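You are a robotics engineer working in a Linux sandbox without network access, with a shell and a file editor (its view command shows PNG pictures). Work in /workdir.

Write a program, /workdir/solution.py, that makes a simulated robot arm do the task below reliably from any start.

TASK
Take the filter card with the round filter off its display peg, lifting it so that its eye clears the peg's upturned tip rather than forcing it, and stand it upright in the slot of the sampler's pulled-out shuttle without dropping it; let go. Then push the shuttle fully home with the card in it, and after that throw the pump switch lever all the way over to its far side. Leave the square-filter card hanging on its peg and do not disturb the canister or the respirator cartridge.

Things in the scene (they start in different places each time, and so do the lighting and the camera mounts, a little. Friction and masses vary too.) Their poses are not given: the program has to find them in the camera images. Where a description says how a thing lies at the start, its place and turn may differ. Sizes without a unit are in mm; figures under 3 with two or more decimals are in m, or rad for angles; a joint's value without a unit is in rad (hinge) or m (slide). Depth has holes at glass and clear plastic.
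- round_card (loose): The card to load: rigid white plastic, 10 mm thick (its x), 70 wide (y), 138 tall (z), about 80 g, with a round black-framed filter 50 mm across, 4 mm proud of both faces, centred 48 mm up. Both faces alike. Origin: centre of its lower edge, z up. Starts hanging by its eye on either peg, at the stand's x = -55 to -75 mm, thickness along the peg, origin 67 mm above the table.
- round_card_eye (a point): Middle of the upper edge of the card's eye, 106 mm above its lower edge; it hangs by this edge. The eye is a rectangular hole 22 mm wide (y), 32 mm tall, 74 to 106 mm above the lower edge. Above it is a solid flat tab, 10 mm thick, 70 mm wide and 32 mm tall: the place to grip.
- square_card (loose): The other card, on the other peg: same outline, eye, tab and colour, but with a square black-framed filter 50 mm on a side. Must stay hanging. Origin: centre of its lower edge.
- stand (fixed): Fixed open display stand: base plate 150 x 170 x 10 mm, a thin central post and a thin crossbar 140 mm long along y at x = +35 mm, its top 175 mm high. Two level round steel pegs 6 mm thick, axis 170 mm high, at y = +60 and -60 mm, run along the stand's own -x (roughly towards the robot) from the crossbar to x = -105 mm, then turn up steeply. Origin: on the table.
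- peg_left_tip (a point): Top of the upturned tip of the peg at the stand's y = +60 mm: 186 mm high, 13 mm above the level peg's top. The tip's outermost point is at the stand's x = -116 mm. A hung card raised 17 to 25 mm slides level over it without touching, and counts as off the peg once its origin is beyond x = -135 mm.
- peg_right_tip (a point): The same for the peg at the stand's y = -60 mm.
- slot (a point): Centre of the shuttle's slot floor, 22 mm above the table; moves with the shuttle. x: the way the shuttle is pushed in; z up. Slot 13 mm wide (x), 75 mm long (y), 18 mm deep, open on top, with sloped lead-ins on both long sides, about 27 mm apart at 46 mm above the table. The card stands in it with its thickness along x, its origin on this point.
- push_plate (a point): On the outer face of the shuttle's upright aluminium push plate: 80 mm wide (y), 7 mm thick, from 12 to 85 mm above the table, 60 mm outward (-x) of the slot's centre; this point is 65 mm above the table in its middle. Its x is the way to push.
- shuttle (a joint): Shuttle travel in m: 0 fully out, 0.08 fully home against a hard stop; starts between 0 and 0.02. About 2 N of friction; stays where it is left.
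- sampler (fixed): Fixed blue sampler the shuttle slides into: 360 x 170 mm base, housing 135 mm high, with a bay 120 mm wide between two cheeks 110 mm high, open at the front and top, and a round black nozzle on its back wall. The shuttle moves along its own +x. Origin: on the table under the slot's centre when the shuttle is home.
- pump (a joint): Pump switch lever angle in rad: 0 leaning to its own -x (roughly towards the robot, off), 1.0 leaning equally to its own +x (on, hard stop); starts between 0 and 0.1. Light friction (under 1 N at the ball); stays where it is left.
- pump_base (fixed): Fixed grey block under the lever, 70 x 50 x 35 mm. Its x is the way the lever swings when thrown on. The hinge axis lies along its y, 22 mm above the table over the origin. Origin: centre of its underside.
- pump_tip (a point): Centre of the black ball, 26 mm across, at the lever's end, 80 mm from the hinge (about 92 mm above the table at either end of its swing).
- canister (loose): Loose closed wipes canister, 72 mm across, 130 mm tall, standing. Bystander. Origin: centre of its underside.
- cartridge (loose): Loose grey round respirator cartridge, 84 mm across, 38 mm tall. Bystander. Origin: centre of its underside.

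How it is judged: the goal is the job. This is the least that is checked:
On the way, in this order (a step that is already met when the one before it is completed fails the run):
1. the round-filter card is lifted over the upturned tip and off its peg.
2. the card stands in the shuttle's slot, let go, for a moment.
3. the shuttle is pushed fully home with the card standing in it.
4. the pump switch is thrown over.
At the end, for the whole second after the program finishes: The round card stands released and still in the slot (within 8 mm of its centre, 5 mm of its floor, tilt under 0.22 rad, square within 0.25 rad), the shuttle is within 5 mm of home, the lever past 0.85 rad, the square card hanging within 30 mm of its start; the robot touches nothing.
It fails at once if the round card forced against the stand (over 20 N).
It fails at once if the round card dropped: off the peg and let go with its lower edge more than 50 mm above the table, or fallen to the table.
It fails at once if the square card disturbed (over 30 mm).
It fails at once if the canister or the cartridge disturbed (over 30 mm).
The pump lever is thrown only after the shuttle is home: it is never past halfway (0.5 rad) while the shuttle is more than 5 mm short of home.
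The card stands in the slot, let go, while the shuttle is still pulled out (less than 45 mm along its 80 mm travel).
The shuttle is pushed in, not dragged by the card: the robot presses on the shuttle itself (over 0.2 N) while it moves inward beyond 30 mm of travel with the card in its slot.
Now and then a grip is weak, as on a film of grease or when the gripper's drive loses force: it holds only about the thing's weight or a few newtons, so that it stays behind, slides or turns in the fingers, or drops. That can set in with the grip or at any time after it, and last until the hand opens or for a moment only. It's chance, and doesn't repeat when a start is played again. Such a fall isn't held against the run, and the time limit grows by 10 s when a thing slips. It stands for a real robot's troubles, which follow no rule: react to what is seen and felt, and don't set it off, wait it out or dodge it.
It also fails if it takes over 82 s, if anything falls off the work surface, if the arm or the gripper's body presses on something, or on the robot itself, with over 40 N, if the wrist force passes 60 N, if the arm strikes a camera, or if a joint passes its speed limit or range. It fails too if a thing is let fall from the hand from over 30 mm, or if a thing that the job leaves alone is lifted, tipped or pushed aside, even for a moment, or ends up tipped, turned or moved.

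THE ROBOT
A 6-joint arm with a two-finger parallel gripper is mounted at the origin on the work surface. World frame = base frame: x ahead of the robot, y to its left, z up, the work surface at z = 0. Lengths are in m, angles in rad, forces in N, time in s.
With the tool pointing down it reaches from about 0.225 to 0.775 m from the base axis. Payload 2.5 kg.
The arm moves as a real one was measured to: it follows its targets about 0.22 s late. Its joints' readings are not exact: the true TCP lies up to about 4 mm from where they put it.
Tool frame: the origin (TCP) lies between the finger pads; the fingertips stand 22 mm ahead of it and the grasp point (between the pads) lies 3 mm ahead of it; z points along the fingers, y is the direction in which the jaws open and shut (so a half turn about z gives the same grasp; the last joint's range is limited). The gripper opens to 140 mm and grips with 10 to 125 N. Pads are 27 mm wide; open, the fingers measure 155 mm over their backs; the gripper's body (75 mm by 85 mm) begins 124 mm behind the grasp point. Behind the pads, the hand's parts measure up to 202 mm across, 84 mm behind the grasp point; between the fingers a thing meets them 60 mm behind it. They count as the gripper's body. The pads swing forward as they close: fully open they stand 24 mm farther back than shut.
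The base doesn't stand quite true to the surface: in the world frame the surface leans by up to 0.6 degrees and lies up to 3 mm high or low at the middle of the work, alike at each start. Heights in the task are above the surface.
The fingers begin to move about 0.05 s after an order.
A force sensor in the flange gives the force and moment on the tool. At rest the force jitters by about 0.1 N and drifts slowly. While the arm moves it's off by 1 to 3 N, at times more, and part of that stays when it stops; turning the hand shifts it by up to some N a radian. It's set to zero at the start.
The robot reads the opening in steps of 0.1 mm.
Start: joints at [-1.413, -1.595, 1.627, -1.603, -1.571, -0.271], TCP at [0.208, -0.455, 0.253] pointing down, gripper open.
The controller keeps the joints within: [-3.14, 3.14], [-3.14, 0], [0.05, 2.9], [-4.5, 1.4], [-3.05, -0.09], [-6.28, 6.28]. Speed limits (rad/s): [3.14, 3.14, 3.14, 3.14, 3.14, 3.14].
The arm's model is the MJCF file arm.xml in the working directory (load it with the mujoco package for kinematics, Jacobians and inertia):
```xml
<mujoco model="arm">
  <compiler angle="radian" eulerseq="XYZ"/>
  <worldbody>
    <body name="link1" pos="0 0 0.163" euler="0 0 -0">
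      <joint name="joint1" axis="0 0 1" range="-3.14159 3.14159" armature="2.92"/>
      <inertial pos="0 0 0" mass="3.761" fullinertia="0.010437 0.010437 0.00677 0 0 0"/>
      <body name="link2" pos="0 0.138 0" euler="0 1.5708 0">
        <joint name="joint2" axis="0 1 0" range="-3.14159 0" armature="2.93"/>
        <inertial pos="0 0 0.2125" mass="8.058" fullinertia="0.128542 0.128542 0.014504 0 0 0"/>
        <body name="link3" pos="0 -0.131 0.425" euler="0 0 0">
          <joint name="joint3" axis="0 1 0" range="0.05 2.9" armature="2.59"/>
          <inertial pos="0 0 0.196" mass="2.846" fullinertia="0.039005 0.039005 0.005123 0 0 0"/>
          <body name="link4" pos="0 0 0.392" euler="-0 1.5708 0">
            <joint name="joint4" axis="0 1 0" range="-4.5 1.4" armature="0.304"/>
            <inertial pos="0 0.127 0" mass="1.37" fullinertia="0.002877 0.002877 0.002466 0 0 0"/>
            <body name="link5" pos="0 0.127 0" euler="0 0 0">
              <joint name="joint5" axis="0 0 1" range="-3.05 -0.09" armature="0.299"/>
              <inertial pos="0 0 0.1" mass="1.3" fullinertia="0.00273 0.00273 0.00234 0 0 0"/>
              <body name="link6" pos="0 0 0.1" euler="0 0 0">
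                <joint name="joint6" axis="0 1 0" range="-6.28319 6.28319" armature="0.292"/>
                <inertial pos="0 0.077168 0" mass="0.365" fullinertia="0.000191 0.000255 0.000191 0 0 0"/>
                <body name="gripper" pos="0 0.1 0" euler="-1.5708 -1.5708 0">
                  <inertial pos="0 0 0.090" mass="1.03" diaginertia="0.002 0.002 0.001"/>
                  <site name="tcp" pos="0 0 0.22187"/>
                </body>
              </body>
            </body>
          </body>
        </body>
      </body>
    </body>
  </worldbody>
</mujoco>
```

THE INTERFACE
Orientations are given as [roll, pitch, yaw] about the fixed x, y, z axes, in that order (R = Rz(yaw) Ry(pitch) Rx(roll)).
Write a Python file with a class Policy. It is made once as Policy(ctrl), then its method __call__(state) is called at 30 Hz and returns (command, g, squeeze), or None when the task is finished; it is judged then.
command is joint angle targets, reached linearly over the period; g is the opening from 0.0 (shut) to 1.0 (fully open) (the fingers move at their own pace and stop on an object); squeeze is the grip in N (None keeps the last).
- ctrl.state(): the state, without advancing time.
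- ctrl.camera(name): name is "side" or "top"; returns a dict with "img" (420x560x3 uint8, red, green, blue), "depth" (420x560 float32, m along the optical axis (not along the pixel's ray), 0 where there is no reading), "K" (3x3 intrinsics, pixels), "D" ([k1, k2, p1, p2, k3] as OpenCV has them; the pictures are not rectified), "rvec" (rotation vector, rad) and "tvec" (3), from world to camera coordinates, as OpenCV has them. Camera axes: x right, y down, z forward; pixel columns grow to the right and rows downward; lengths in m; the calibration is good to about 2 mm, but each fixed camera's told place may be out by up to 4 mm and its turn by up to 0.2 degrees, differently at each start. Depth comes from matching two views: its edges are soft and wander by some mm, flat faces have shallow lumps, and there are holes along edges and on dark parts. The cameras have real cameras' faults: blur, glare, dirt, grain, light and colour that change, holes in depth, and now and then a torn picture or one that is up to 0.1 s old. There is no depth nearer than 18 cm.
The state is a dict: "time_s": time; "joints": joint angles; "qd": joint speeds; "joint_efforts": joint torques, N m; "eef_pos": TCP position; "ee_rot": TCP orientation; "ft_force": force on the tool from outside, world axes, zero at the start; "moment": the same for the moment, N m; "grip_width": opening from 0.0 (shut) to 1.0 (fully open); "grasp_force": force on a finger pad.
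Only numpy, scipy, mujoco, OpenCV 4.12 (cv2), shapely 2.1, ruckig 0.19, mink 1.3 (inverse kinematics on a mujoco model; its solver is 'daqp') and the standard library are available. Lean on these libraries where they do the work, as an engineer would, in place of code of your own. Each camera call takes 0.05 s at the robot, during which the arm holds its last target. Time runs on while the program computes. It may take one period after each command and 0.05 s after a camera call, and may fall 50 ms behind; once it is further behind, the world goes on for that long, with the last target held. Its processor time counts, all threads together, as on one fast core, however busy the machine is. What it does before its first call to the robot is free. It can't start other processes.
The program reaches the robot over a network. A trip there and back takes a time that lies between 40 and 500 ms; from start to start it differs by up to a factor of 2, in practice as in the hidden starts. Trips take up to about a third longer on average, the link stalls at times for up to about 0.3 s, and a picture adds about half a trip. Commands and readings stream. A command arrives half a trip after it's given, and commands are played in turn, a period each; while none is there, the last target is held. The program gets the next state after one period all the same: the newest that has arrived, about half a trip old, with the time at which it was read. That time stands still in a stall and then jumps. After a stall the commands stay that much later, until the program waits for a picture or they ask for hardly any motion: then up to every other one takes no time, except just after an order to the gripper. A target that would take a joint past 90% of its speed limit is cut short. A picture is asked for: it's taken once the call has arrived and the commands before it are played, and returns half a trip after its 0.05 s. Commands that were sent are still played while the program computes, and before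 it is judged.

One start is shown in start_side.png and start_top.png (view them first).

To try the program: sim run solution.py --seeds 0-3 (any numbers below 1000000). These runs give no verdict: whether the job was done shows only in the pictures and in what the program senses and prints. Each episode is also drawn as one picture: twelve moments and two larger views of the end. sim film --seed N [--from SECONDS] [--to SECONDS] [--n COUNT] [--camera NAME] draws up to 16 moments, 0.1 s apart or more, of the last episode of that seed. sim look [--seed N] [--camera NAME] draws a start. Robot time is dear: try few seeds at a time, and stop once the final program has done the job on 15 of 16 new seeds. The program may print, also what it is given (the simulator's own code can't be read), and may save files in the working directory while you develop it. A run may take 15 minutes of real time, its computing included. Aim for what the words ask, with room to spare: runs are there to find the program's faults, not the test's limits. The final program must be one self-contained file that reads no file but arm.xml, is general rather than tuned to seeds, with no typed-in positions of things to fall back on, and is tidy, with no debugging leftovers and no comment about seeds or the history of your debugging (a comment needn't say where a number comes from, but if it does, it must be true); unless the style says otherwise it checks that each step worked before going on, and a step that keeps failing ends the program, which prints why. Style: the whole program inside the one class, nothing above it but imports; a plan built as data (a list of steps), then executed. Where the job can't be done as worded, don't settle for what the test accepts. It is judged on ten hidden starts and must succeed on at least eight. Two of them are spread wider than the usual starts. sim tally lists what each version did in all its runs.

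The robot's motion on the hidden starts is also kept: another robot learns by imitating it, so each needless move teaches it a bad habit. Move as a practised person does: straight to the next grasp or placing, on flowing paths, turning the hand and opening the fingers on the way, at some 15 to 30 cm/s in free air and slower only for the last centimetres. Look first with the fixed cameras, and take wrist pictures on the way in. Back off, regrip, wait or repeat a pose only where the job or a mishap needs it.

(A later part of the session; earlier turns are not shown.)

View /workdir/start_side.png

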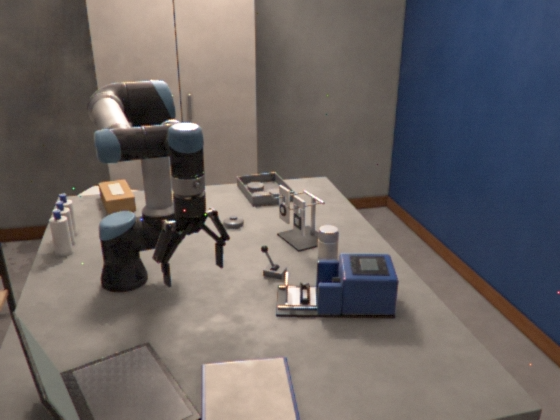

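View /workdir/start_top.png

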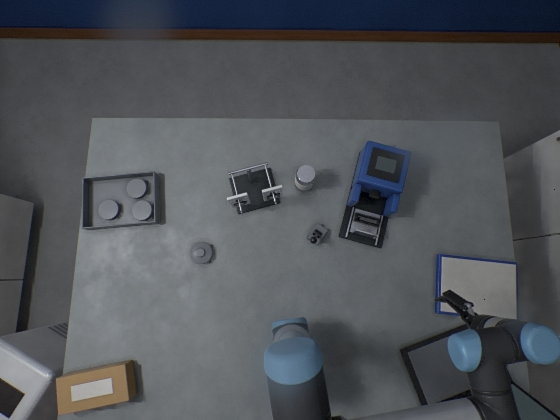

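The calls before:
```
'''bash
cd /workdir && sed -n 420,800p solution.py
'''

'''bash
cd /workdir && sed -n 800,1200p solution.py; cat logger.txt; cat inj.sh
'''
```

```text
    def _find_shuttle(self):
        top, _ = yield from self._stand_back()
        self._set(shuttle=self._plate_travel(self._cloud(top)))
        self._put("round", self._at("shuttle", 0, 0, self.SLOT_FLOOR))
        self._fit([top], ["shuttle", "round"], {"shuttle": 0.01} | self._loose("round"))
        return "throw lever" if self._get("shuttle")[0] > 0.078 else "push home"

    def _find_lever(self):
        top, side = yield from self._stand_back()
        self._best([top, side], ["pump"], [{"lever": angle} for angle in np.linspace(0, 1, 11)], margin=15)
        self._fit([top], ["pump", "lever"], self._loose("pump") | {"lever": 0.1})
        return "throw lever"

    def _stand_back(self):
        """Takes the arm out of the cameras' way and returns what they see."""
        self.opening = max(self.opening, self.grasp.opening)
        if self.goal[2] < self.OVERHEAD:
            yield from self._glide(self._ahead(self.goal, -0.04), self.BRISK)
            yield from self._glide(self._raised(self.goal, max(self.goal[2], self.OVERHEAD)), self.FAST)
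        yield from self._glide(self._raised(self.lookout, self.OVERHEAD), self.FAST)
        yield from self._settle(0.005)
        self._put("hand", self.OUT_OF_SIGHT)
        return self._look("top", 3), self._look("side", 2)

    # ---- Pushing ----

    def _pushing(self, body, x, z, angles, gap=0.0):
        """The shut hand's pose, turned by `angles` from a body's, with a fingertip's back `gap` from its (x, 0, z)."""
        pose = self._at(body, x, 0, z) + np.r_[-self.hand_error, angles]
        return pose - np.r_[self._turn(pose).apply([self.FINGER_THICKNESS + gap, 0, 0]), 0, 0, 0]

    def _plate_path(self, roll):
        """From over the card, down behind the push plate, and home. The hand leans away from the card."""
        plate, angles = self._get("shuttle")[0] - 0.14, np.array([0, roll, -0.3])
        return [self._pushing("sampler", plate + 0.005, 0.173, angles / 2),
                self._pushing("sampler", plate - 0.022, 0.12, angles),
                self._pushing("sampler", plate - 0.016, 0.065, angles),
                self._pushing("sampler", -0.06, 0.065, angles)]

    def _off_plate(self, home, height):
        return self._ahead(home, home[2] + 0.025 - height)

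    def _lever_path(self, height, yaw, roll, lean):
        """Down behind the ball, with it along its arc, and away.

        The finger starts by rising faster than the ball, so that friction helps it up and does not jam it.
        """
        stroke = []
        for angle in np.linspace(0, 1, 6):
            x, z = 0.08 * np.sin(angle - 0.5), 0.022 + 0.08 * np.cos(angle - 0.5)
            below = np.interp(angle, [0, 0.4], [0.012, 0.007])
            stroke.append(self._pushing("pump", x, z - below, (yaw, roll, lean * (1 - angle)), 0.011))
        start = self._pushing("pump", -0.038, 0.085, (yaw, roll, lean), 0.026)
        away = self._pushing("pump", 0.038, 0.13, (yaw, roll, 0), 0.035)
        return [self._raised(start, height), start, *stroke, away]

    def _choose_styles(self):
        """Picks the plainest ways to hold the hand for the two pushes that keep it clear of other things."""
        points = self._cloud(self.first_view)
        on_pump = (abs(self._local("pump", points)[..., :2]) < [0.06, 0.035]).all(2)
        on_sampler = (abs(self._local("sampler", points)[..., :2] - [0.025, 0]) < [0.185, 0.09]).all(2)
        on_stand = (abs(self._local("stand", points)[..., :2] - [-0.04, 0]) < [0.09, 0.105]).all(2)
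        rolls = (0, 0.3, -0.3)

        def clearest(obstacles, styles, path):
            best = (-1.0, None)
            for style in styles:
                best = max(best, (self._clearance(obstacles, path(style), 0.0), style), key=lambda pair: pair[0])
                if best[0] >= self.ROOM:
                    break
            return best[1]

        self.plate_style = clearest(self._obstacles(points[~on_sampler & ~on_stand]), rolls, self._plate_path)
        home = self._plate_path(self.plate_style)[-1]
        self.lever_style = clearest(
            self._obstacles(points[~on_pump & ~on_stand & (~on_sampler | (points[..., 2] > 0.1))]),
            itertools.product((0.145, 0.235), (0, 0.45, -0.45, 0.8, -0.8), rolls, (-0.3, -0.1)),
            lambda style: [self._off_plate(home, style[0]), *self._lever_path(*style)])

    def _go_behind_plate(self):
        over, behind, start, _ = self._plate_path(self.plate_style)
        if np.linalg.norm((self.goal - start)[:3]) < 0.02:
            return
        yield from self._glide(over, self.FAST)
        yield from self._glide(behind, self.FAST)
        self.opening = 0.0  # not sooner: the arm follows later than the fingers, and would still be at the card
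        yield from self._glide(start, self.BRISK)
        yield from self._settle(0.01)

    def _press(self, body, path):
        """Pushes along a path that ends at a stop; returns how far beyond its end the stop was felt."""
        forward = self._turn(self._pose(body)).apply([1, 0, 0])
        shift, end = np.r_[forward, 0, 0, 0], path[-1]
        jammed, pressed = self._pressed(forward, 15), self._pressed(forward, 7)
        for pose in [*path[:-1], end - self.doubt * shift]:
            stopped = yield from self._glide(pose, self.CAREFUL, jammed)
            if stopped:
                break
        else:
            stopped = yield from self._reach(end + 0.012 * shift, self.CREEP, pressed)
        self._halt()
        return (self.goal - end) @ shift if stopped else np.inf

    # ---- Keeping clear ----

    def _obstacles(self, points):
        """A tree of the points that stand up from the table, with the model's for the thin stand and its card."""
        found = [points[(points[:, 2] > 0.02) & self._work_area(points, 0.1)]]
        for geom in self._geoms(["stand", "square"]):
            axes = [np.linspace(-half, half, 2 + int(half / 0.005)) for half in self.extents[geom]]
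            found.append(self._geom_points(geom, np.array(list(itertools.product(*axes)))))
        return cKDTree(np.vstack(found))

    def _clearance(self, obstacles, path, opening):
        """How near the hand's fingers, links and body come to the obstacles along a path, up to ROOM."""
        half, outline = opening / 2, []
        for back in np.arange(0.005, 0.24, 0.012):
            inner = np.interp(back, [0.07, 0.09], [half, 0])
            outer = np.interp(back, [0.03, 0.04, 0.11, 0.15, 0.17], [*(half + np.r_[0.008, 0.016, 0.037]), 0.07, 0.045])
            thick = np.interp(back, [0.07, 0.13, 0.145], [0.0135, 0.02, 0.04])
            across = np.linspace(inner, outer, 4)
            outline += itertools.product([*across, *-across], np.linspace(-thick, thick, 4), [back])
        outline, poses = np.array(outline), [path[0]]
        for start, end in itertools.pairwise(path):
            poses += list(np.linspace(start, end, 2 + int(np.linalg.norm((end - start)[:3]) / 0.025))[1:])
        swept = np.vstack([pose[:3] + self._turn(pose).apply(outline) for pose in poses])
        return min(obstacles.query(swept, distance_upper_bound=self.ROOM)[0].min(), self.ROOM)

    # ---- Grasps ----

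    def _tab_grasp(self, slant=0.0, spin=0.0, height=0.122):
        """The pads on the tab's faces, the hand slanted in the card's plane."""
        turn = self._turn(self._pose("round")) * Rotation.from_euler("XZ", [slant, spin])
        pose = self._ahead(self._join(self._at("round", 0, 0, height)[:3], turn), 0.007)
        return SimpleNamespace(pose=pose, by_tab=True, opening=self.TAB_OPENING, width=0.0095,
                               squeeze=self.LIGHT, feel_table=False, facing=0.0)

    def _edge_grasp(self, slant, spin, height):
        """The pads on the card's long edges, the hand slanted out of its plane."""
        turn = self._turn(self._pose("round")) * Rotation.from_euler("YZ", [slant, spin + np.pi / 2])
        pose = self._ahead(self._join(self._at("round", 0, 0, height)[:3], turn), self._swing(0.07))
        low = pose[2] < 0.02
        return SimpleNamespace(pose=pose if low else self._ahead(pose, 0.01), by_tab=False, opening=self.EDGE_OPENING,
                               width=0.0695, squeeze=self.FIRM, feel_table=low, facing=0.0)

    def _choose_grasp(self, points):
        """Picks a grasp for a fallen card that keeps the hand clear of other things; False if there is none.

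        A card that lies down is taken with the hand aslant, so that the hand is no more than aslant
        the other way once the card is upright. The arm has to reach both poses.
        """
        on_card = (abs(self._local("round", points) - [0, 0, 0.069]) < [0.02, 0.045, 0.079]).all(2)
        obstacles = self._obstacles(points[~on_card])
        grasps = []
        for way in itertools.product((0, 0.8, -0.8, 1.1, -1.1, 1.35, -1.35), (0, np.pi), (0.118, 0.095)):
            grasps += [self._tab_grasp(*way), self._edge_grasp(*way)]
        grasps = [grasp for grasp in grasps if self._turn(grasp.pose).apply([0, 0, 1])[2] > 0.6]
        grasps.sort(key=lambda grasp: abs(grasp.pose[3] - self.goal[3]) > np.pi / 2)
        for grasp in grasps:
            near = self._ahead(grasp.pose, -0.04)
            path = [self._raised(near, self.OVERHEAD), near, grasp.pose]
            grasp.clearance = self._clearance(obstacles, path, grasp.opening)

        def effort(facing):
            self.grasp.facing = facing
            pose = self._over_slot(self.HOVER)
            wrist = self._ahead(pose, -self.SENSOR_BEHIND)
            return 20 * abs(np.hypot(*wrist[:2]) - 0.45) + abs(pose[3] - self._get("sampler_yaw")[0])

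        for grasp in sorted(grasps, key=lambda grasp: -grasp.clearance):
            if grasp.clearance < 0.004:
                break
            self.grasp = grasp
            self._note_hold(grasp.pose)
            grasp.facing, grasp.squeeze = min((0.0, np.pi), key=effort), self.FIRM
            above = self._raised(grasp.pose, self.OVERHEAD + 0.02)
            if self._reachable([above, grasp.pose, above, self._over_slot(0.21), self._over_slot(self.SLOT_FLOOR)]):
                return True
        return False

    def _note_hold(self, hand):
        """Records the modelled card's place in a hand at the given pose."""
        card, inverse = self._pose("round"), self._turn(hand).inv()
        self.hold = inverse.apply((card - hand)[:3]), inverse * self._turn(card)

    def _held_card(self):
        turn = self._turn(self.goal)
        return self._join(self.goal[:3] + turn.apply(self.hold[0]), turn * self.hold[1])

    def _over_slot(self, height, aside=0.0):
        """The hand's pose that holds the card upright over the slot, its lower edge at a height."""
        slot = self._at("shuttle", 0, self.SLOT_ASIDE + aside, height)
        turn = self._turn(slot) * Rotation.from_euler("z", self.grasp.facing) * self.hold[1].inv()
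        return self._join(slot[:3] - turn.apply(self.hold[0]), turn)

    def _swing(self, opening):
        """How far back the pads stand from where they are when shut."""
        return 0.024 * (opening / self.FULL_OPENING) ** 2.4

    # ---- Poses ----

    @staticmethod
    def _turn(pose):
        return Rotation.from_euler("ZXY", pose[3:])

    def _join(self, point, turn):
        """A pose whose yaw is within half a turn of the hand's goal."""
        pose = np.r_[point, turn.as_euler("ZXY")]
        pose[3] -= 2 * np.pi * round((pose[3] - self.goal[3]) / (2 * np.pi))
        return pose

    def _ahead(self, pose, distance):
        return np.r_[pose[:3] + self._turn(pose).apply([0, 0, -distance]), pose[3:]]

    @staticmethod
    def _raised(pose, height):
        return np.r_[pose[:2], height, pose[3:]]

    def _get(self, *joints):
        return np.array([self.data.joint(name).qpos[0] for name in joints])

    def _set(self, **joints):
        for name, value in joints.items():
            self.data.joint(name).qpos[0] = value
        mujoco.mj_kinematics(self.model, self.data)

    def _joints(self, body, values):
        return {f"{body}_{axis}": value for axis, value in zip(self.AXES, values)}

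    def _put(self, body, pose):
        self._set(**self._joints(body, pose))

    def _at(self, body, *point):
        """The pose of a point of a body, turned as the body is."""
        frame = self.data.body(body)
        turn = frame.xmat.reshape(3, 3)
        return np.r_[frame.xpos + turn @ point, Rotation.from_matrix(turn).as_euler("ZXY")]

    def _pose(self, body):
        return self._at(body, 0, 0, 0)

    def _local(self, body, points):
        frame = self.data.body(body)
        return (points - frame.xpos) @ frame.xmat.reshape(3, 3)

    # ---- Moving and feeling ----

    def _hand(self):
        turn = self.lean.inv() * Rotation.from_euler("xyz", self.state["ee_rot"])
        tips = self.lean.inv().apply(self.state["eef_pos"] - self.origin) + turn.apply([0, 0, self.TIP_AHEAD])
        return np.r_[tips, (turn * self.DOWN.inv()).as_euler("ZXY")]

    def _width(self):
        return self.state["grip_width"] * self.FULL_OPENING

    def _lost(self):
        return self._width() < self.grasp.width / 2

    def _pressed(self, direction, limit):
        """A test for the hand pressing in a direction by `limit` more than it does now."""
        zero = self.state["ft_force"]
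        return lambda: (zero - self.state["ft_force"]) @ direction > limit

    def _solve(self, arm, pose):
        turn = self.lean * self._turn(pose) * self.DOWN
        tcp = self.origin + self.lean.apply(pose[:3]) - turn.apply([0, 0, self.TIP_AHEAD])
        self.task.set_target(mink.SE3.from_rotation_and_translation(mink.SO3.from_matrix(turn.as_matrix()), tcp))
        for _ in range(2):
            arm.integrate_inplace(mink.solve_ik(arm, [self.task], 1.0, "daqp", 1e-5, limits=self.limits), 1.0)

    def _reachable(self, poses):
        """Whether the arm can pass through some poses with its elbow neither straight nor folded."""
        arm = mink.Configuration(self.arm.model, self.arm.q)
        for start, end in itertools.pairwise([self.goal, *poses]):
            for pose in np.linspace(start, end, 10)[1:]:
                self._solve(arm, pose)
                if np.linalg.norm(self.task.compute_error(arm)) > 0.005 or not 0.3 < arm.q[2] < 2.65:
                    return False
        return True

    def _tick(self):
        """One command. The goal is averaged over its last few values, which rounds the path's corners."""
        self.trail.append(self.goal)
        self._solve(self.arm, self.SMOOTHING @ np.array(self.trail))
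        return self.arm.q, self.opening / self.FULL_OPENING, self.squeeze

    def _glide(self, pose, speed, until=None):
        """Moves the goal straight to a pose; returns True if `until` ends the move early."""
        start = self.goal
        seconds = max(np.linalg.norm((pose - start)[:3]) / speed, np.linalg.norm((pose - start)[3:]) / self.TURN_RATE)
        for goal in np.linspace(start, pose, max(round(seconds / self.PERIOD), 1) + 1)[1:]:
            if until and speed <= self.CAREFUL:
                # Near a contact the goal waits for the arm, which a stalled link leaves behind.
                yield from self._wait(0.5, lambda: until() or self._lag() < self.MAX_LEAD * speed)
            if until and until():
                return True
            self.goal = goal
            yield self._tick()
        return False

    def _reach(self, pose, speed, until):
        """Moves to a pose, or halts where `until` comes true; returns whether it did."""
        if not (yield from self._glide(pose, speed, until)):
            yield from self._wait(1.5, lambda: until() or self._lag() < 0.001)
        if until():
            self._halt()
            return True
        return False

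    def _lag(self):
        return np.linalg.norm((self._hand() - self.goal)[:3])

    def _wait(self, seconds, until=None):
        for _ in range(round(seconds / self.PERIOD)):
            if until and until():
                return
            yield self._tick()

    def _settle(self, tolerance=0.001):
        yield from self._wait(len(self.SMOOTHING) * self.PERIOD)
        yield from self._wait(1.5, lambda: self._lag() < tolerance)

    def _halt(self):
        """Stops where the hand was last known to be."""
        self.goal = np.r_[self._hand()[:3], self.goal[3:]]
        self.trail.extend([self.goal] * len(self.SMOOTHING))

    # ---- Pictures ----

    def _look(self, name, count=1):
        """The mean of a few pictures."""
        shots = [self.ctrl.camera(name) for _ in range(count)]
        self.state = self.ctrl.state()
        depths = np.array([shot["depth"] for shot in shots])
        depth = depths.sum(0) / np.maximum((depths > 0).sum(0), 1)
        image = cv2.GaussianBlur(np.mean([shot["img"] for shot in shots], 0, np.float32), (0, 0), 0.35)
        if name not in self.cameras:
            self.cameras[name] = self._levelled(shots[0], depth)
        return SimpleNamespace(name=name, camera=self.cameras[name], image=image, depth=depth)

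    @staticmethod
    def _levelled(shot, depth):
        """A camera's rays, and its pose over the table's plane as it sees it."""
        pixels = np.indices(depth.shape, np.float32)[::-1].reshape(2, -1).T
        rays = cv2.undistortPoints(pixels[:, None], shot["K"], shot["D"]).reshape(*depth.shape, 2)
        rays = np.dstack([rays, np.ones(depth.shape)])
        turn = cv2.Rodrigues(shot["rvec"])[0].T
        place = -turn @ shot["tvec"]
        points = ((rays * depth[..., None])[::2, ::2] @ turn.T + place).reshape(-1, 3)
        points = points[(abs(points - [0.55, 0, 0]) < [0.3, 0.5, 0.025]).all(1)]
        basis = np.c_[points[:, :2], np.ones(len(points))]
        flat = np.ones(len(points), bool)
        for band in (0.01, 0.006, 0.005, 0.005):
            plane = np.linalg.lstsq(basis[flat], points[flat, 2], rcond=None)[0]
            flat = abs(points[:, 2] - basis @ plane) < band
        lean = Rotation.from_rotvec([plane[1], -plane[0], 0]).as_matrix()
        return SimpleNamespace(K=shot["K"], D=shot["D"], rays=rays, plane=plane,
                               turn=lean.T @ turn, place=lean.T @ (place - [0, 0, plane[2]]))

    def _aligned(self, view, bodies):
        """The view's camera, shifted so that it sees some bodies where the model has them."""
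        shift = self._joints("table", (0.01, 0.01, 0.003))
        self._fit([view], bodies, shift, rough=3)
        camera = copy.copy(view.camera)
        camera.place = camera.place - self._get(*shift)
        self._put("table", np.zeros(6))
        return camera

    @staticmethod
    def _cloud(view):
        points = (view.camera.rays * view.depth[..., None]) @ view.camera.turn.T + view.camera.place
        points[view.depth == 0] = np.nan
        return points

    def _work_area(self, points, nearest):
        """Which points are in front of the robot, and not on it."""
        x, y, z = np.moveaxis(points, -1, 0)
        hand = self.state["eef_pos"]
        return (x > nearest) & (x < 1.0) & (abs(y) < 0.65) & (z < 0.23) & (np.hypot(x - hand[0], y - hand[1]) > 0.14)

    @staticmethod
```

```text
    @staticmethod
    def _blobs(points, mask):
        """The points of a mask's main connected parts, largest first."""
        count, labels = cv2.connectedComponents(cv2.dilate(mask.astype(np.uint8), np.ones((3, 3), np.uint8)))
        areas = np.bincount(labels[mask], minlength=count)
        return [points[mask & (labels == label)] for label in np.argsort(-areas)[:6] if areas[label] >= 8]

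    # ---- Finding things ----

    def _rough_places(self, top):
        """Places each thing by its telltale heights; returns the name of one that is missing."""
        points = self._cloud(top)
        free = self._work_area(points, 0.25)
        if not self._rough_sampler(points, free):
            return "sampler"
        free &= (abs(self._local("sampler", points)[..., :2] - [0.024, 0]) > [0.185, 0.09]).any(2)
        if not self._rough_stand(points, free):
            return "stand"
        free &= (abs(self._local("stand", points)[..., :2] - [-0.02, 0]) > [0.105, 0.1]).any(2)
        return None if self._rough_pump(points, free) else "pump"

    def _rough_sampler(self, points, free):
        """By the housing's top, and the side of it that has the cheeks."""
        tops = self._blobs(points, free & (abs(points[..., 2] - 0.137) < 0.012))
        if not tops:
            return False
        (x, y), _, degrees = cv2.minAreaRect(tops[0][:, :2].astype(np.float32))
        cheeks = points[free & (abs(points[..., 2] - 0.105) < 0.01)]

        def place(yaw):
            self._put("sampler", (x - 0.12 * np.cos(yaw), y - 0.12 * np.sin(yaw), 0, yaw))
            return (abs(abs(self._local("sampler", cheeks)[:, :2]) - [0, 0.07]) < [0.03, 0.012]).all(1).sum()

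        support = place(max(np.radians(degrees + np.arange(-180, 180, 90)), key=place))
        self._set(shuttle=self._plate_travel(points))
        return support > 20

    def _plate_travel(self, points):
        local = self._local("sampler", points)
        plate = local[(abs(local - [-0.1, 0, 0.075]) < [0.055, 0.035, 0.02]).all(2)]
        return np.percentile(plate[:, 0], 30) + 0.1375 if len(plate) else 0.01

    def _rough_stand(self, points, free):
        """By the two cards' tabs and the crossbar behind them."""
        tabs = self._blobs(points, free & (abs(points[..., 2] - 0.203) < 0.012))[:2]
        if len(tabs) < 2:
            return False
        middles = np.array([tab[:, :2].mean(0) for tab in tabs])
        spread = np.vstack([tab[:, :2] - middle for tab, middle in zip(tabs, middles)])
        along = np.linalg.svd(spread, full_matrices=False)[2][1]
        bars = points[free & (abs(points[..., 2] - 0.16) < 0.02)][:, :2] - middles.mean(0)
        bars = bars[np.linalg.norm(bars, axis=1) < 0.15]
        along = max(along, -along, key=lambda way: (bars @ way > 0.07).sum())
        crossbar = bars[bars @ along > 0.07] @ along
        if len(crossbar) < 10:
            return False
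        yaw = np.arctan2(along[1], along[0])
        self._put("stand", (*(middles.mean(0) + along * (np.median(crossbar) - 0.035)), 0, yaw))
        for card, middle in zip(self.CARDS, middles):
            self._put(card, (*middle, self.HANGING, yaw))
        return True

    def _rough_pump(self, points, free):
        """By the ball, which has the block beside and below it."""
        height = points[..., 2]
        free = free & (height > 0.025)
        tall = cKDTree(points[height > 0.118][:, :2])
        free[free] = tall.query(points[free][:, :2])[0] > 0.02
        low = points[free & (abs(height - 0.035) < 0.007)][:, :2]
        balls = [blob[:, :2].mean(0) for blob in self._blobs(points, free & (height > 0.08))]
        pairs = [(ball, low[np.linalg.norm(low - ball, axis=1) < 0.085]) for ball in balls]
        ball, block = max(pairs, key=lambda pair: len(pair[1]), default=(None, []))
        if len(block) < 30:
            return False
        way = np.median(block, axis=0) - ball
        self._put("pump", (*(ball + 0.036 * way / np.linalg.norm(way)), 0, np.arctan2(way[1], way[0])))
        self._set(lever=0.05)
        return True

    def _tell_cards_apart(self, top, side):
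        """Hangs the modelled cards whichever way round explains the filters' frames better.

        The evidence adds up over repeated looks; returns whether it is enough.
        """
        poses = sorted(map(self._pose, self.CARDS), key=lambda pose: -self._local("stand", pose[:3])[1])
        play = {}
        for card in self.CARDS:
            play |= self._joints(card, (0.001, 0.001, 0.001, 0.01))
        for view in (top, side):
            window = self._window(view, self.CARDS, 3)
            errors, frames = [], []
            for order in (self.CARDS, self.CARDS[::-1]):
                for card, pose in zip(order, poses):
                    self._put(card, pose)
                self._fit([view], self.CARDS, play, rough=0, fine=3)
                render = self._render(view, window)
                errors.append(self._detail_error(view, window, render))
                frames.append(render.terms[..., render.materials == self.MATERIALS.index("frame"), 0].sum(2))
            near = cv2.dilate(np.maximum(*frames), np.ones((3, 3), np.uint8)) > 0.05
            self.evidence += np.log((1 + np.sum(errors[1][near] ** 2)) / (1 + np.sum(errors[0][near] ** 2)))
        for card, pose in zip(self.CARDS if self.evidence > 0 else self.CARDS[::-1], poses):
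            self._put(card, pose)
        return abs(self.evidence) > 0.2

    def _show_hold(self, views):
        """Models the hand with the card in it, as far across the jaws as the pictures have them."""
        hand, card = self._ahead(self.goal, -self._swing(self._width())), self._held_card()
        across = np.r_[self._turn(hand).apply([1, 0, 0]), 0, 0, 0]
        guesses = [self._joints("hand", hand + shift * across) | self._joints("round", card + shift * across)
                   for shift in (0, 0.003, -0.003, 0.006, -0.006)]
        self._set(front_finger=self._width() / 2, back_finger=self._width() / 2, **guesses[0])
        self._best(views, ["round"], guesses, margin=6)

    def _measure_rise(self, view):
        """How far the gripped card has come up from where it hung."""
        hung = self._pose("round")
        self._show_hold([view])
        self._fit([view], ["round"], self._joints("hand", (0.004, 0.002, 0.002)) | {"round_x": 0.004}, rough=0, fine=3)
        heights = self.HANGING + np.linspace(self.LIFT, 0, 7)
        self._best([view], ["round"], [{"round_z": z} for z in heights], margin=8, head_start=20)
        rise = self._pose("round")[2] - self.HANGING
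        self._put("round", hung)
        return rise

    def _measure_hold(self):
        """Sees how the card sits in the hand, over the slot: it may have slid or turned in the fingers."""
        views = [self._look("top"), self._look("side")]
        expected, jaws = self._held_card(), self._turn(self.goal).apply([1, 0, 0])
        self._show_hold(views)
        hand = self._joints("hand", (0.004, 0.003, 0.003))
        self._fit(views, ["round"], hand | {"round_x": 0.005, "round_z": 0.004}, rough=0, fine=3)
        card = self._pose("round")
        guesses = []
        for slide, angle in itertools.product((0, -0.012, 0.012, 0.024), (0, 0.14, -0.14, 0.3, -0.3)):
            turn = Rotation.from_rotvec(angle * jaws)
            point = self.goal[:3] + turn.apply((card - self.goal)[:3] + [0, 0, slide])
            guesses.append(self._joints("round", self._join(point, turn * self._turn(card))))
        as_hung = self._best(views, ["round"], guesses, margin=7, head_start=10) == 0 and self.on_peg
        # The wrist may hide the card from above, and the side view alone says little about its y.
        along, angle = (0.0015, 0.02) if as_hung else (0.003, 0.04)
        swing = "round_roll" if self.grasp.by_tab else "round_pitch"
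        self._fit(views, ["round"], hand | self._joints("round", (0.005, along, 0.004)) | {swing: angle}, rough=0)
        upright = self._joints("round", expected)[swing]
        if abs(self._get(swing)[0] - upright) < 0.07:  # less than the pictures can tell
            self._set(**{swing: upright})
        self._note_hold(self.goal)
        if self.grasp.by_tab:
            # The jaws centre the card, so what it is out across them is the hand's own error.
            self.hand_error, self.doubt = jaws * ((self._pose("round") - self.goal)[:3] @ jaws), 0.003

    def _card_stands(self, views):
        """Whether the card is seen standing in the slot."""
        self._put("round", self._at("shuttle", 0, 0, self.SLOT_FLOOR))
        play = self._joints("round", (0.005, 0.005, 0.005, 0.01, 0.05, 0.1)) | {"shuttle": 0.005}
        self._fit(views, ["round", "shuttle"], play, fine=3)
        foot, head = (self._local("shuttle", self._at("round", 0, 0, z)[:3]) for z in (0, 0.138))
        upright = (abs(foot - [0, 0, self.SLOT_FLOOR]) < 0.008).all() and np.hypot(*head[:2]) < 0.03
        return upright and self._support(views, "round") > 0.5

    def _fit_fallen_card(self, views, blob):
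        """Fits the card to a patch of points: it may lie in their plane or stand on an edge."""
        middle = blob.mean(0)
        along, _, normal = np.linalg.svd(blob - middle, full_matrices=False)[2]
        middle -= 0.005 * normal * np.sign(normal[2])
        starts = [(middle, normal, along), (middle, normal, -along)]
        ridge = blob[blob[:, 2] > np.percentile(blob[:, 2], 95) - 0.01]
        crest, vertical = ridge.mean(0), np.array([0.0, 0.0, 1.0])
        level = np.r_[np.linalg.svd((ridge - crest)[:, :2], full_matrices=False)[2][0], 0]
        if crest[2] > 0.1:
            starts.append((crest - 0.069 * vertical, np.cross(level, vertical), vertical))
        elif crest[2] > 0.05:
            # Not quite level, where the model's yaw and pitch would be the same turn.
            starts += [(crest - 0.035 * vertical, np.cross(level, vertical), way + 0.02 * vertical)
                       for way in (level, -level)]
        play, guesses = self._joints("round", (0.01, 0.01, 0.01, 0.1, 0.1, 0.1)), []
        for centre, face, up in starts:
            turn = Rotation.from_matrix(np.c_[face, np.cross(up, face), up])
            self._put("round", self._join(centre - 0.069 * up, turn))
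            self._fit(views, ["round"], play, rough=5)
            guesses.append(dict(zip(play, self._get(*play))))
        self._best(views, ["round"], guesses, margin=12)

    # ---- Fitting the model to pictures ----

    def _loose(self, *bodies):
        spreads = {"x": 0.01, "y": 0.01, "yaw": 0.1}
        return {f"{body}_{axis}": spread for body in bodies for axis, spread in spreads.items()}

    def _geoms(self, bodies):
        return np.flatnonzero(np.isin(self.model.geom_bodyid, [self.model.body(body).id for body in bodies]))

    def _geom_points(self, geom, points):
        return points @ self.data.geom_xmat[geom].reshape(3, 3).T + self.data.geom_xpos[geom]

    def _window(self, view, bodies, margin=5):
        """The part of a picture that holds some bodies."""
        signs = np.array(list(itertools.product((-1, 1), repeat=3)))
        corners = np.vstack([self._geom_points(geom, signs * self.extents[geom]) for geom in self._geoms(bodies)])
        camera = view.camera
        local = (corners - camera.place) @ camera.turn
        pixels = cv2.projectPoints(local, np.zeros(3), np.zeros(3), camera.K, camera.D)[0][:, 0, ::-1]
        low = np.clip(pixels.min(0) - margin, 0, np.array(view.depth.shape) - 5).astype(int)
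        high = np.maximum(pixels.max(0) + margin + 1, low + 5).astype(int)
        return np.s_[low[0]:high[0], low[1]:high[1]]

    def _render(self, view, window):
        """Ray-casts the model. Per pixel and material, `terms` has the cover and the mean normal."""
        camera, samples = view.camera, len(self.SUBPIXELS)
        centres = camera.rays[window]
        shape = centres.shape[:2]
        offsets = np.c_[self.SUBPIXELS / camera.K[0, 0], np.zeros(samples)]
        rays = (centres[:, :, None] + offsets).reshape(-1, 3) @ camera.turn.T
        count = len(rays)
        geoms, depth, normals = np.empty(count, np.int32), np.empty(count), np.empty(3 * count)
        mujoco.mj_multiRay(self.model, self.data, camera.place, rays.ravel(), None, True, -1,
                           geoms, depth, normals, count, 10.0)
        material = self.model.geom_matid[geoms]
        hit = np.flatnonzero(material >= 0)
        materials, column = np.unique(np.r_[material[hit], 0], return_inverse=True)
        cell = hit // samples * len(materials) + column[:-1]
        terms = np.stack([np.bincount(cell, weight, count // samples * len(materials))
                          for weight in (None, *normals.reshape(-1, 3)[hit].T)], 1)
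        terms = cv2.GaussianBlur(terms.reshape(*shape, -1).astype(np.float32) / samples, (0, 0), self.BLUR[view.name])
        terms = terms.reshape(*shape, -1, 4)

        # An edge moves with the nearer of the two surfaces that meet at it.
        nearest = depth.reshape(-1, samples).argmin(1) + np.arange(0, count, samples)
        around = np.lib.stride_tricks.sliding_window_view(np.pad(nearest.reshape(shape), 1, "edge"), (3, 3))
        around = around.reshape(-1, 9)
        nearest = around[np.arange(len(around)), depth[around].argmin(1)]

        # Whatever stands well in front of the model is the arm, which hides it.
        modelled = cv2.GaussianBlur(depth.reshape(*shape, samples).mean(2), (0, 0), 1.0)
        seen, patch = view.depth[window], np.ones((5, 5), np.uint8)
        hidden = (seen > 0) & (seen < cv2.erode(modelled, patch) - 0.15)
        return SimpleNamespace(terms=terms, materials=materials, cover=terms[..., 0].sum(2), depth=modelled,
                               shown=cv2.dilate(hidden.astype(np.uint8), patch) == 0,
                               body=self.model.geom_bodyid[geoms[nearest]],
                               point=camera.place + rays[nearest] * depth[nearest, None])

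    @staticmethod
    def _shade(view, window, render):
        """Colours a render like the picture: materials by least squares, the background from nearby."""
        image = view.image[window]
        bare = (render.cover < 0.02).astype(np.float32)[..., None]
        known = np.dstack([image * bare, bare])
        spread = cv2.GaussianBlur(known, (0, 0), 1.5) + 1e-3 * cv2.GaussianBlur(known, (0, 0), 5)
        background = spread[..., :3] / (spread[..., 3:] + 1e-12) * (1 - render.cover[..., None])
        terms = render.terms.reshape(render.cover.size, -1)
        shown = terms * render.shown.reshape(-1, 1)
        ridge = np.diag(np.tile([1e-3, 0.1, 0.1, 0.1], len(render.materials)))
        colours = np.linalg.solve(shown.T @ terms + ridge, shown.T @ (image - background).reshape(-1, 3))
        return background + (terms @ colours).reshape(image.shape)

    def _detail_error(self, view, window, render):
        """The error in brightness, without its slow part, which shadows and glare make."""
        error = (self._shade(view, window, render) - view.image[window]) @ self.LUMINANCE * render.shown
        return error - cv2.GaussianBlur(error, (0, 0), 1.5)

    def _flow(self, view, render, name):
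        """How each pixel's point moves with a joint: right and down in pixels, and in depth."""
        camera, joint = view.camera, self.model.joint(name)
        moved = np.zeros(self.model.nbody, bool)
        for body in range(1, self.model.nbody):
            moved[body] = body == joint.bodyid[0] or moved[self.model.body_parentid[body]]
        motion = self.data.xaxis[joint.id]
        if joint.type[0] == mujoco.mjtJoint.mjJNT_HINGE:
            motion = np.cross(motion, render.point - self.data.xanchor[joint.id])
        motion = (motion * moved[render.body, None]) @ camera.turn
        local = (render.point - camera.place) @ camera.turn
        flow = camera.K[0, 0] * (motion[:, :2] - local[:, :2] / local[:, 2:] * motion[:, 2:]) / local[:, 2:]
        return np.c_[flow, motion[:, 2]]

    def _fit(self, views, bodies, spreads, rough=2, fine=6):
        """Robust Gauss-Newton on the joints in `spreads`, which says how far each may be out.

        The rough rounds use depth alone; the fine ones rely on colour, whose edges are truer.
        """
        joints, spread = list(spreads), np.array(list(spreads.values()))
        start = self._get(*joints)
        windows = [self._window(view, bodies) for view in views]
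        for in_colour in [False] * rough + [True] * fine:
            hessian = np.diag(spread ** -2.0)
            gradient = (start - self._get(*joints)) / spread ** 2
            for view, window in zip(views, windows):
                render = self._render(view, window)
                use = (render.cover > 0.03) & render.shown
                if not use.any():
                    continue
                right, down, away = np.array([self._flow(view, render, joint) for joint in joints]).transpose(2, 0, 1)
                depth = view.depth[window]
                channels = [(render.depth, depth, away, 0.05 if in_colour else 0.012, use & (depth > 0))]
                if in_colour:
                    shaded, image = self._shade(view, window, render), view.image[window]
                    noise = 4 + 4 * np.median(abs(shaded - image)[use])
                    channels += [(shaded[..., c], image[..., c], 0, noise, use) for c in range(3)]
                for modelled, seen, change, noise, mask in channels:
                    slope_down, slope_right = np.gradient(modelled)
                    jacobian = change - right * slope_right.ravel() - down * slope_down.ravel()
                    jacobian = jacobian[:, mask.ravel()] / noise
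                    error = (seen - modelled)[mask] / noise
                    weighted = jacobian / (1 + error ** 2 / 2)
                    hessian += weighted @ jacobian.T
                    gradient += weighted @ error
            step = np.linalg.solve(hessian, gradient)
            self._set(**dict(zip(joints, self._get(*joints) + step)))
            if in_colour and (abs(step) < 0.01 * spread).all():
                break

    def _best(self, views, bodies, guesses, margin, head_start=0.0):
        """Sets the model to the guess that is most like the pictures, and returns its index.

        Misfit is counted roughly in wrong pixels; the first guess is let off `head_start` of them.
        """
        windows = [self._window(view, bodies, margin) for view in views]
        misfits = np.zeros(len(guesses))
        misfits[0] = -head_start
        for index, guess in enumerate(guesses):
            self._set(**guess)
            for view, window in zip(views, windows):
                render, depth = self._render(view, window), view.depth[window]
                colour = self._detail_error(view, window, render) / (0.15 * view.image[window].std() + 1)
                distance = (depth - render.depth) * (depth > 0) / 0.025
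                misfits[index] += sum((error ** 2 / (1 + error ** 2)).sum() for error in (colour, distance))
        self._set(**guesses[misfits.argmin()])
        return misfits.argmin()

    def _support(self, views, card):
        """The share of the modelled card's pixels whose depth is as the model has it."""
        agree = []
        for view in views:
            window = self._window(view, [card])
            render, depth = self._render(view, window), view.depth[window]
            cover = render.terms[..., render.materials == self.MATERIALS.index(card), 0].sum(2)
            agree += list(abs(depth - render.depth)[(cover > 0.7) & render.shown & (depth > 0)] < 0.025)
        return np.mean(agree) if agree else 0.0

_Base = Policy
import pickle, os, time
np.set_printoptions(precision=1, suppress=True, linewidth=200)
class _Ctrl:
    def __init__(s, c, f): s.c, s.f = c, f
    def state(s): return s.c.state()
    def camera(s, n):
        r = s.c.camera(n); pickle.dump(('pic', n, r), s.f); return r
class Logged(_Base):
    def __init__(s, ctrl):
        k = len(os.listdir('runs'))
        while True:
            try: s._f = open('runs/r%03d.pkl' % k, 'xb'); break
            except FileExistsError: k += 1
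        print('run', k)
        super().__init__(_Ctrl(ctrl, s._f))
        s.now = ''
        for st in s.plan: st.act = s.wrap(st.name, st.act)
    def wrap(s, name, act):
        def f():
            s.now = name; s.peak = 0
            r = yield from act()
            extra = ''
            if name == 'survey' and r is None: extra = f'ev {s.evidence:.2f} shuttle {s._get("shuttle")*1e3} origin {s.origin*1e3}'
            if name == 'lift' and s.on_peg: extra = f'rise {s.rise*1e3:.0f}'
            if name == 'seat': extra = f'edge {s._local("shuttle", s._held_card()[:3])*1e3}'
            if name == 'let go': extra = f'foot {s._local("shuttle", s._pose("round")[:3])*1e3} shuttle {s._get("shuttle")*1e3}'
            print(f'{s.state["time_s"]:.1f} {name} peak {s.peak:.0f} w {s._width()*1e3:.1f} {extra}')
            return r
        return f
    def _measure_hold(s):
        a = s._held_card(); super()._measure_hold(); b = s._held_card()
        print('  hold', (s._local('shuttle', b[:3]) - s._local('shuttle', a[:3]))*1e3, np.degrees(b[3:]-a[3:]))
    def _support(s, v, c):
        r = super()._support(v, c); print('  support %.2f' % r); return r
    def _press(s, b, p):
        r = yield from super()._press(b, p); print('  miss %.1f' % (r*1e3), 'w %.1f' % (s._width()*1e3)); return r
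    def __call__(s, st):
        t = time.process_time(); pickle.dump(('st', st), s._f)
        s.peak = max(getattr(s, 'peak', 0), np.linalg.norm(st['ft_force']))
        r = super().__call__(st)
        if s.origin is not None: pickle.dump(('cmd', r, np.copy(s.goal), time.process_time() - t, s.data.qpos.copy(), s.origin.copy(), s.lean.as_rotvec(), s.now), s._f)
        s._f.flush()
        return r
Policy = Logged
inj () 
{ 
    cat solution.py logger.txt inject.txt > dev.py;
    echo "STEP,T0,DUR='$1',$2,$3" >> dev.py;
    sim run dev.py --seeds $4 | grep -v "printed"
}
```

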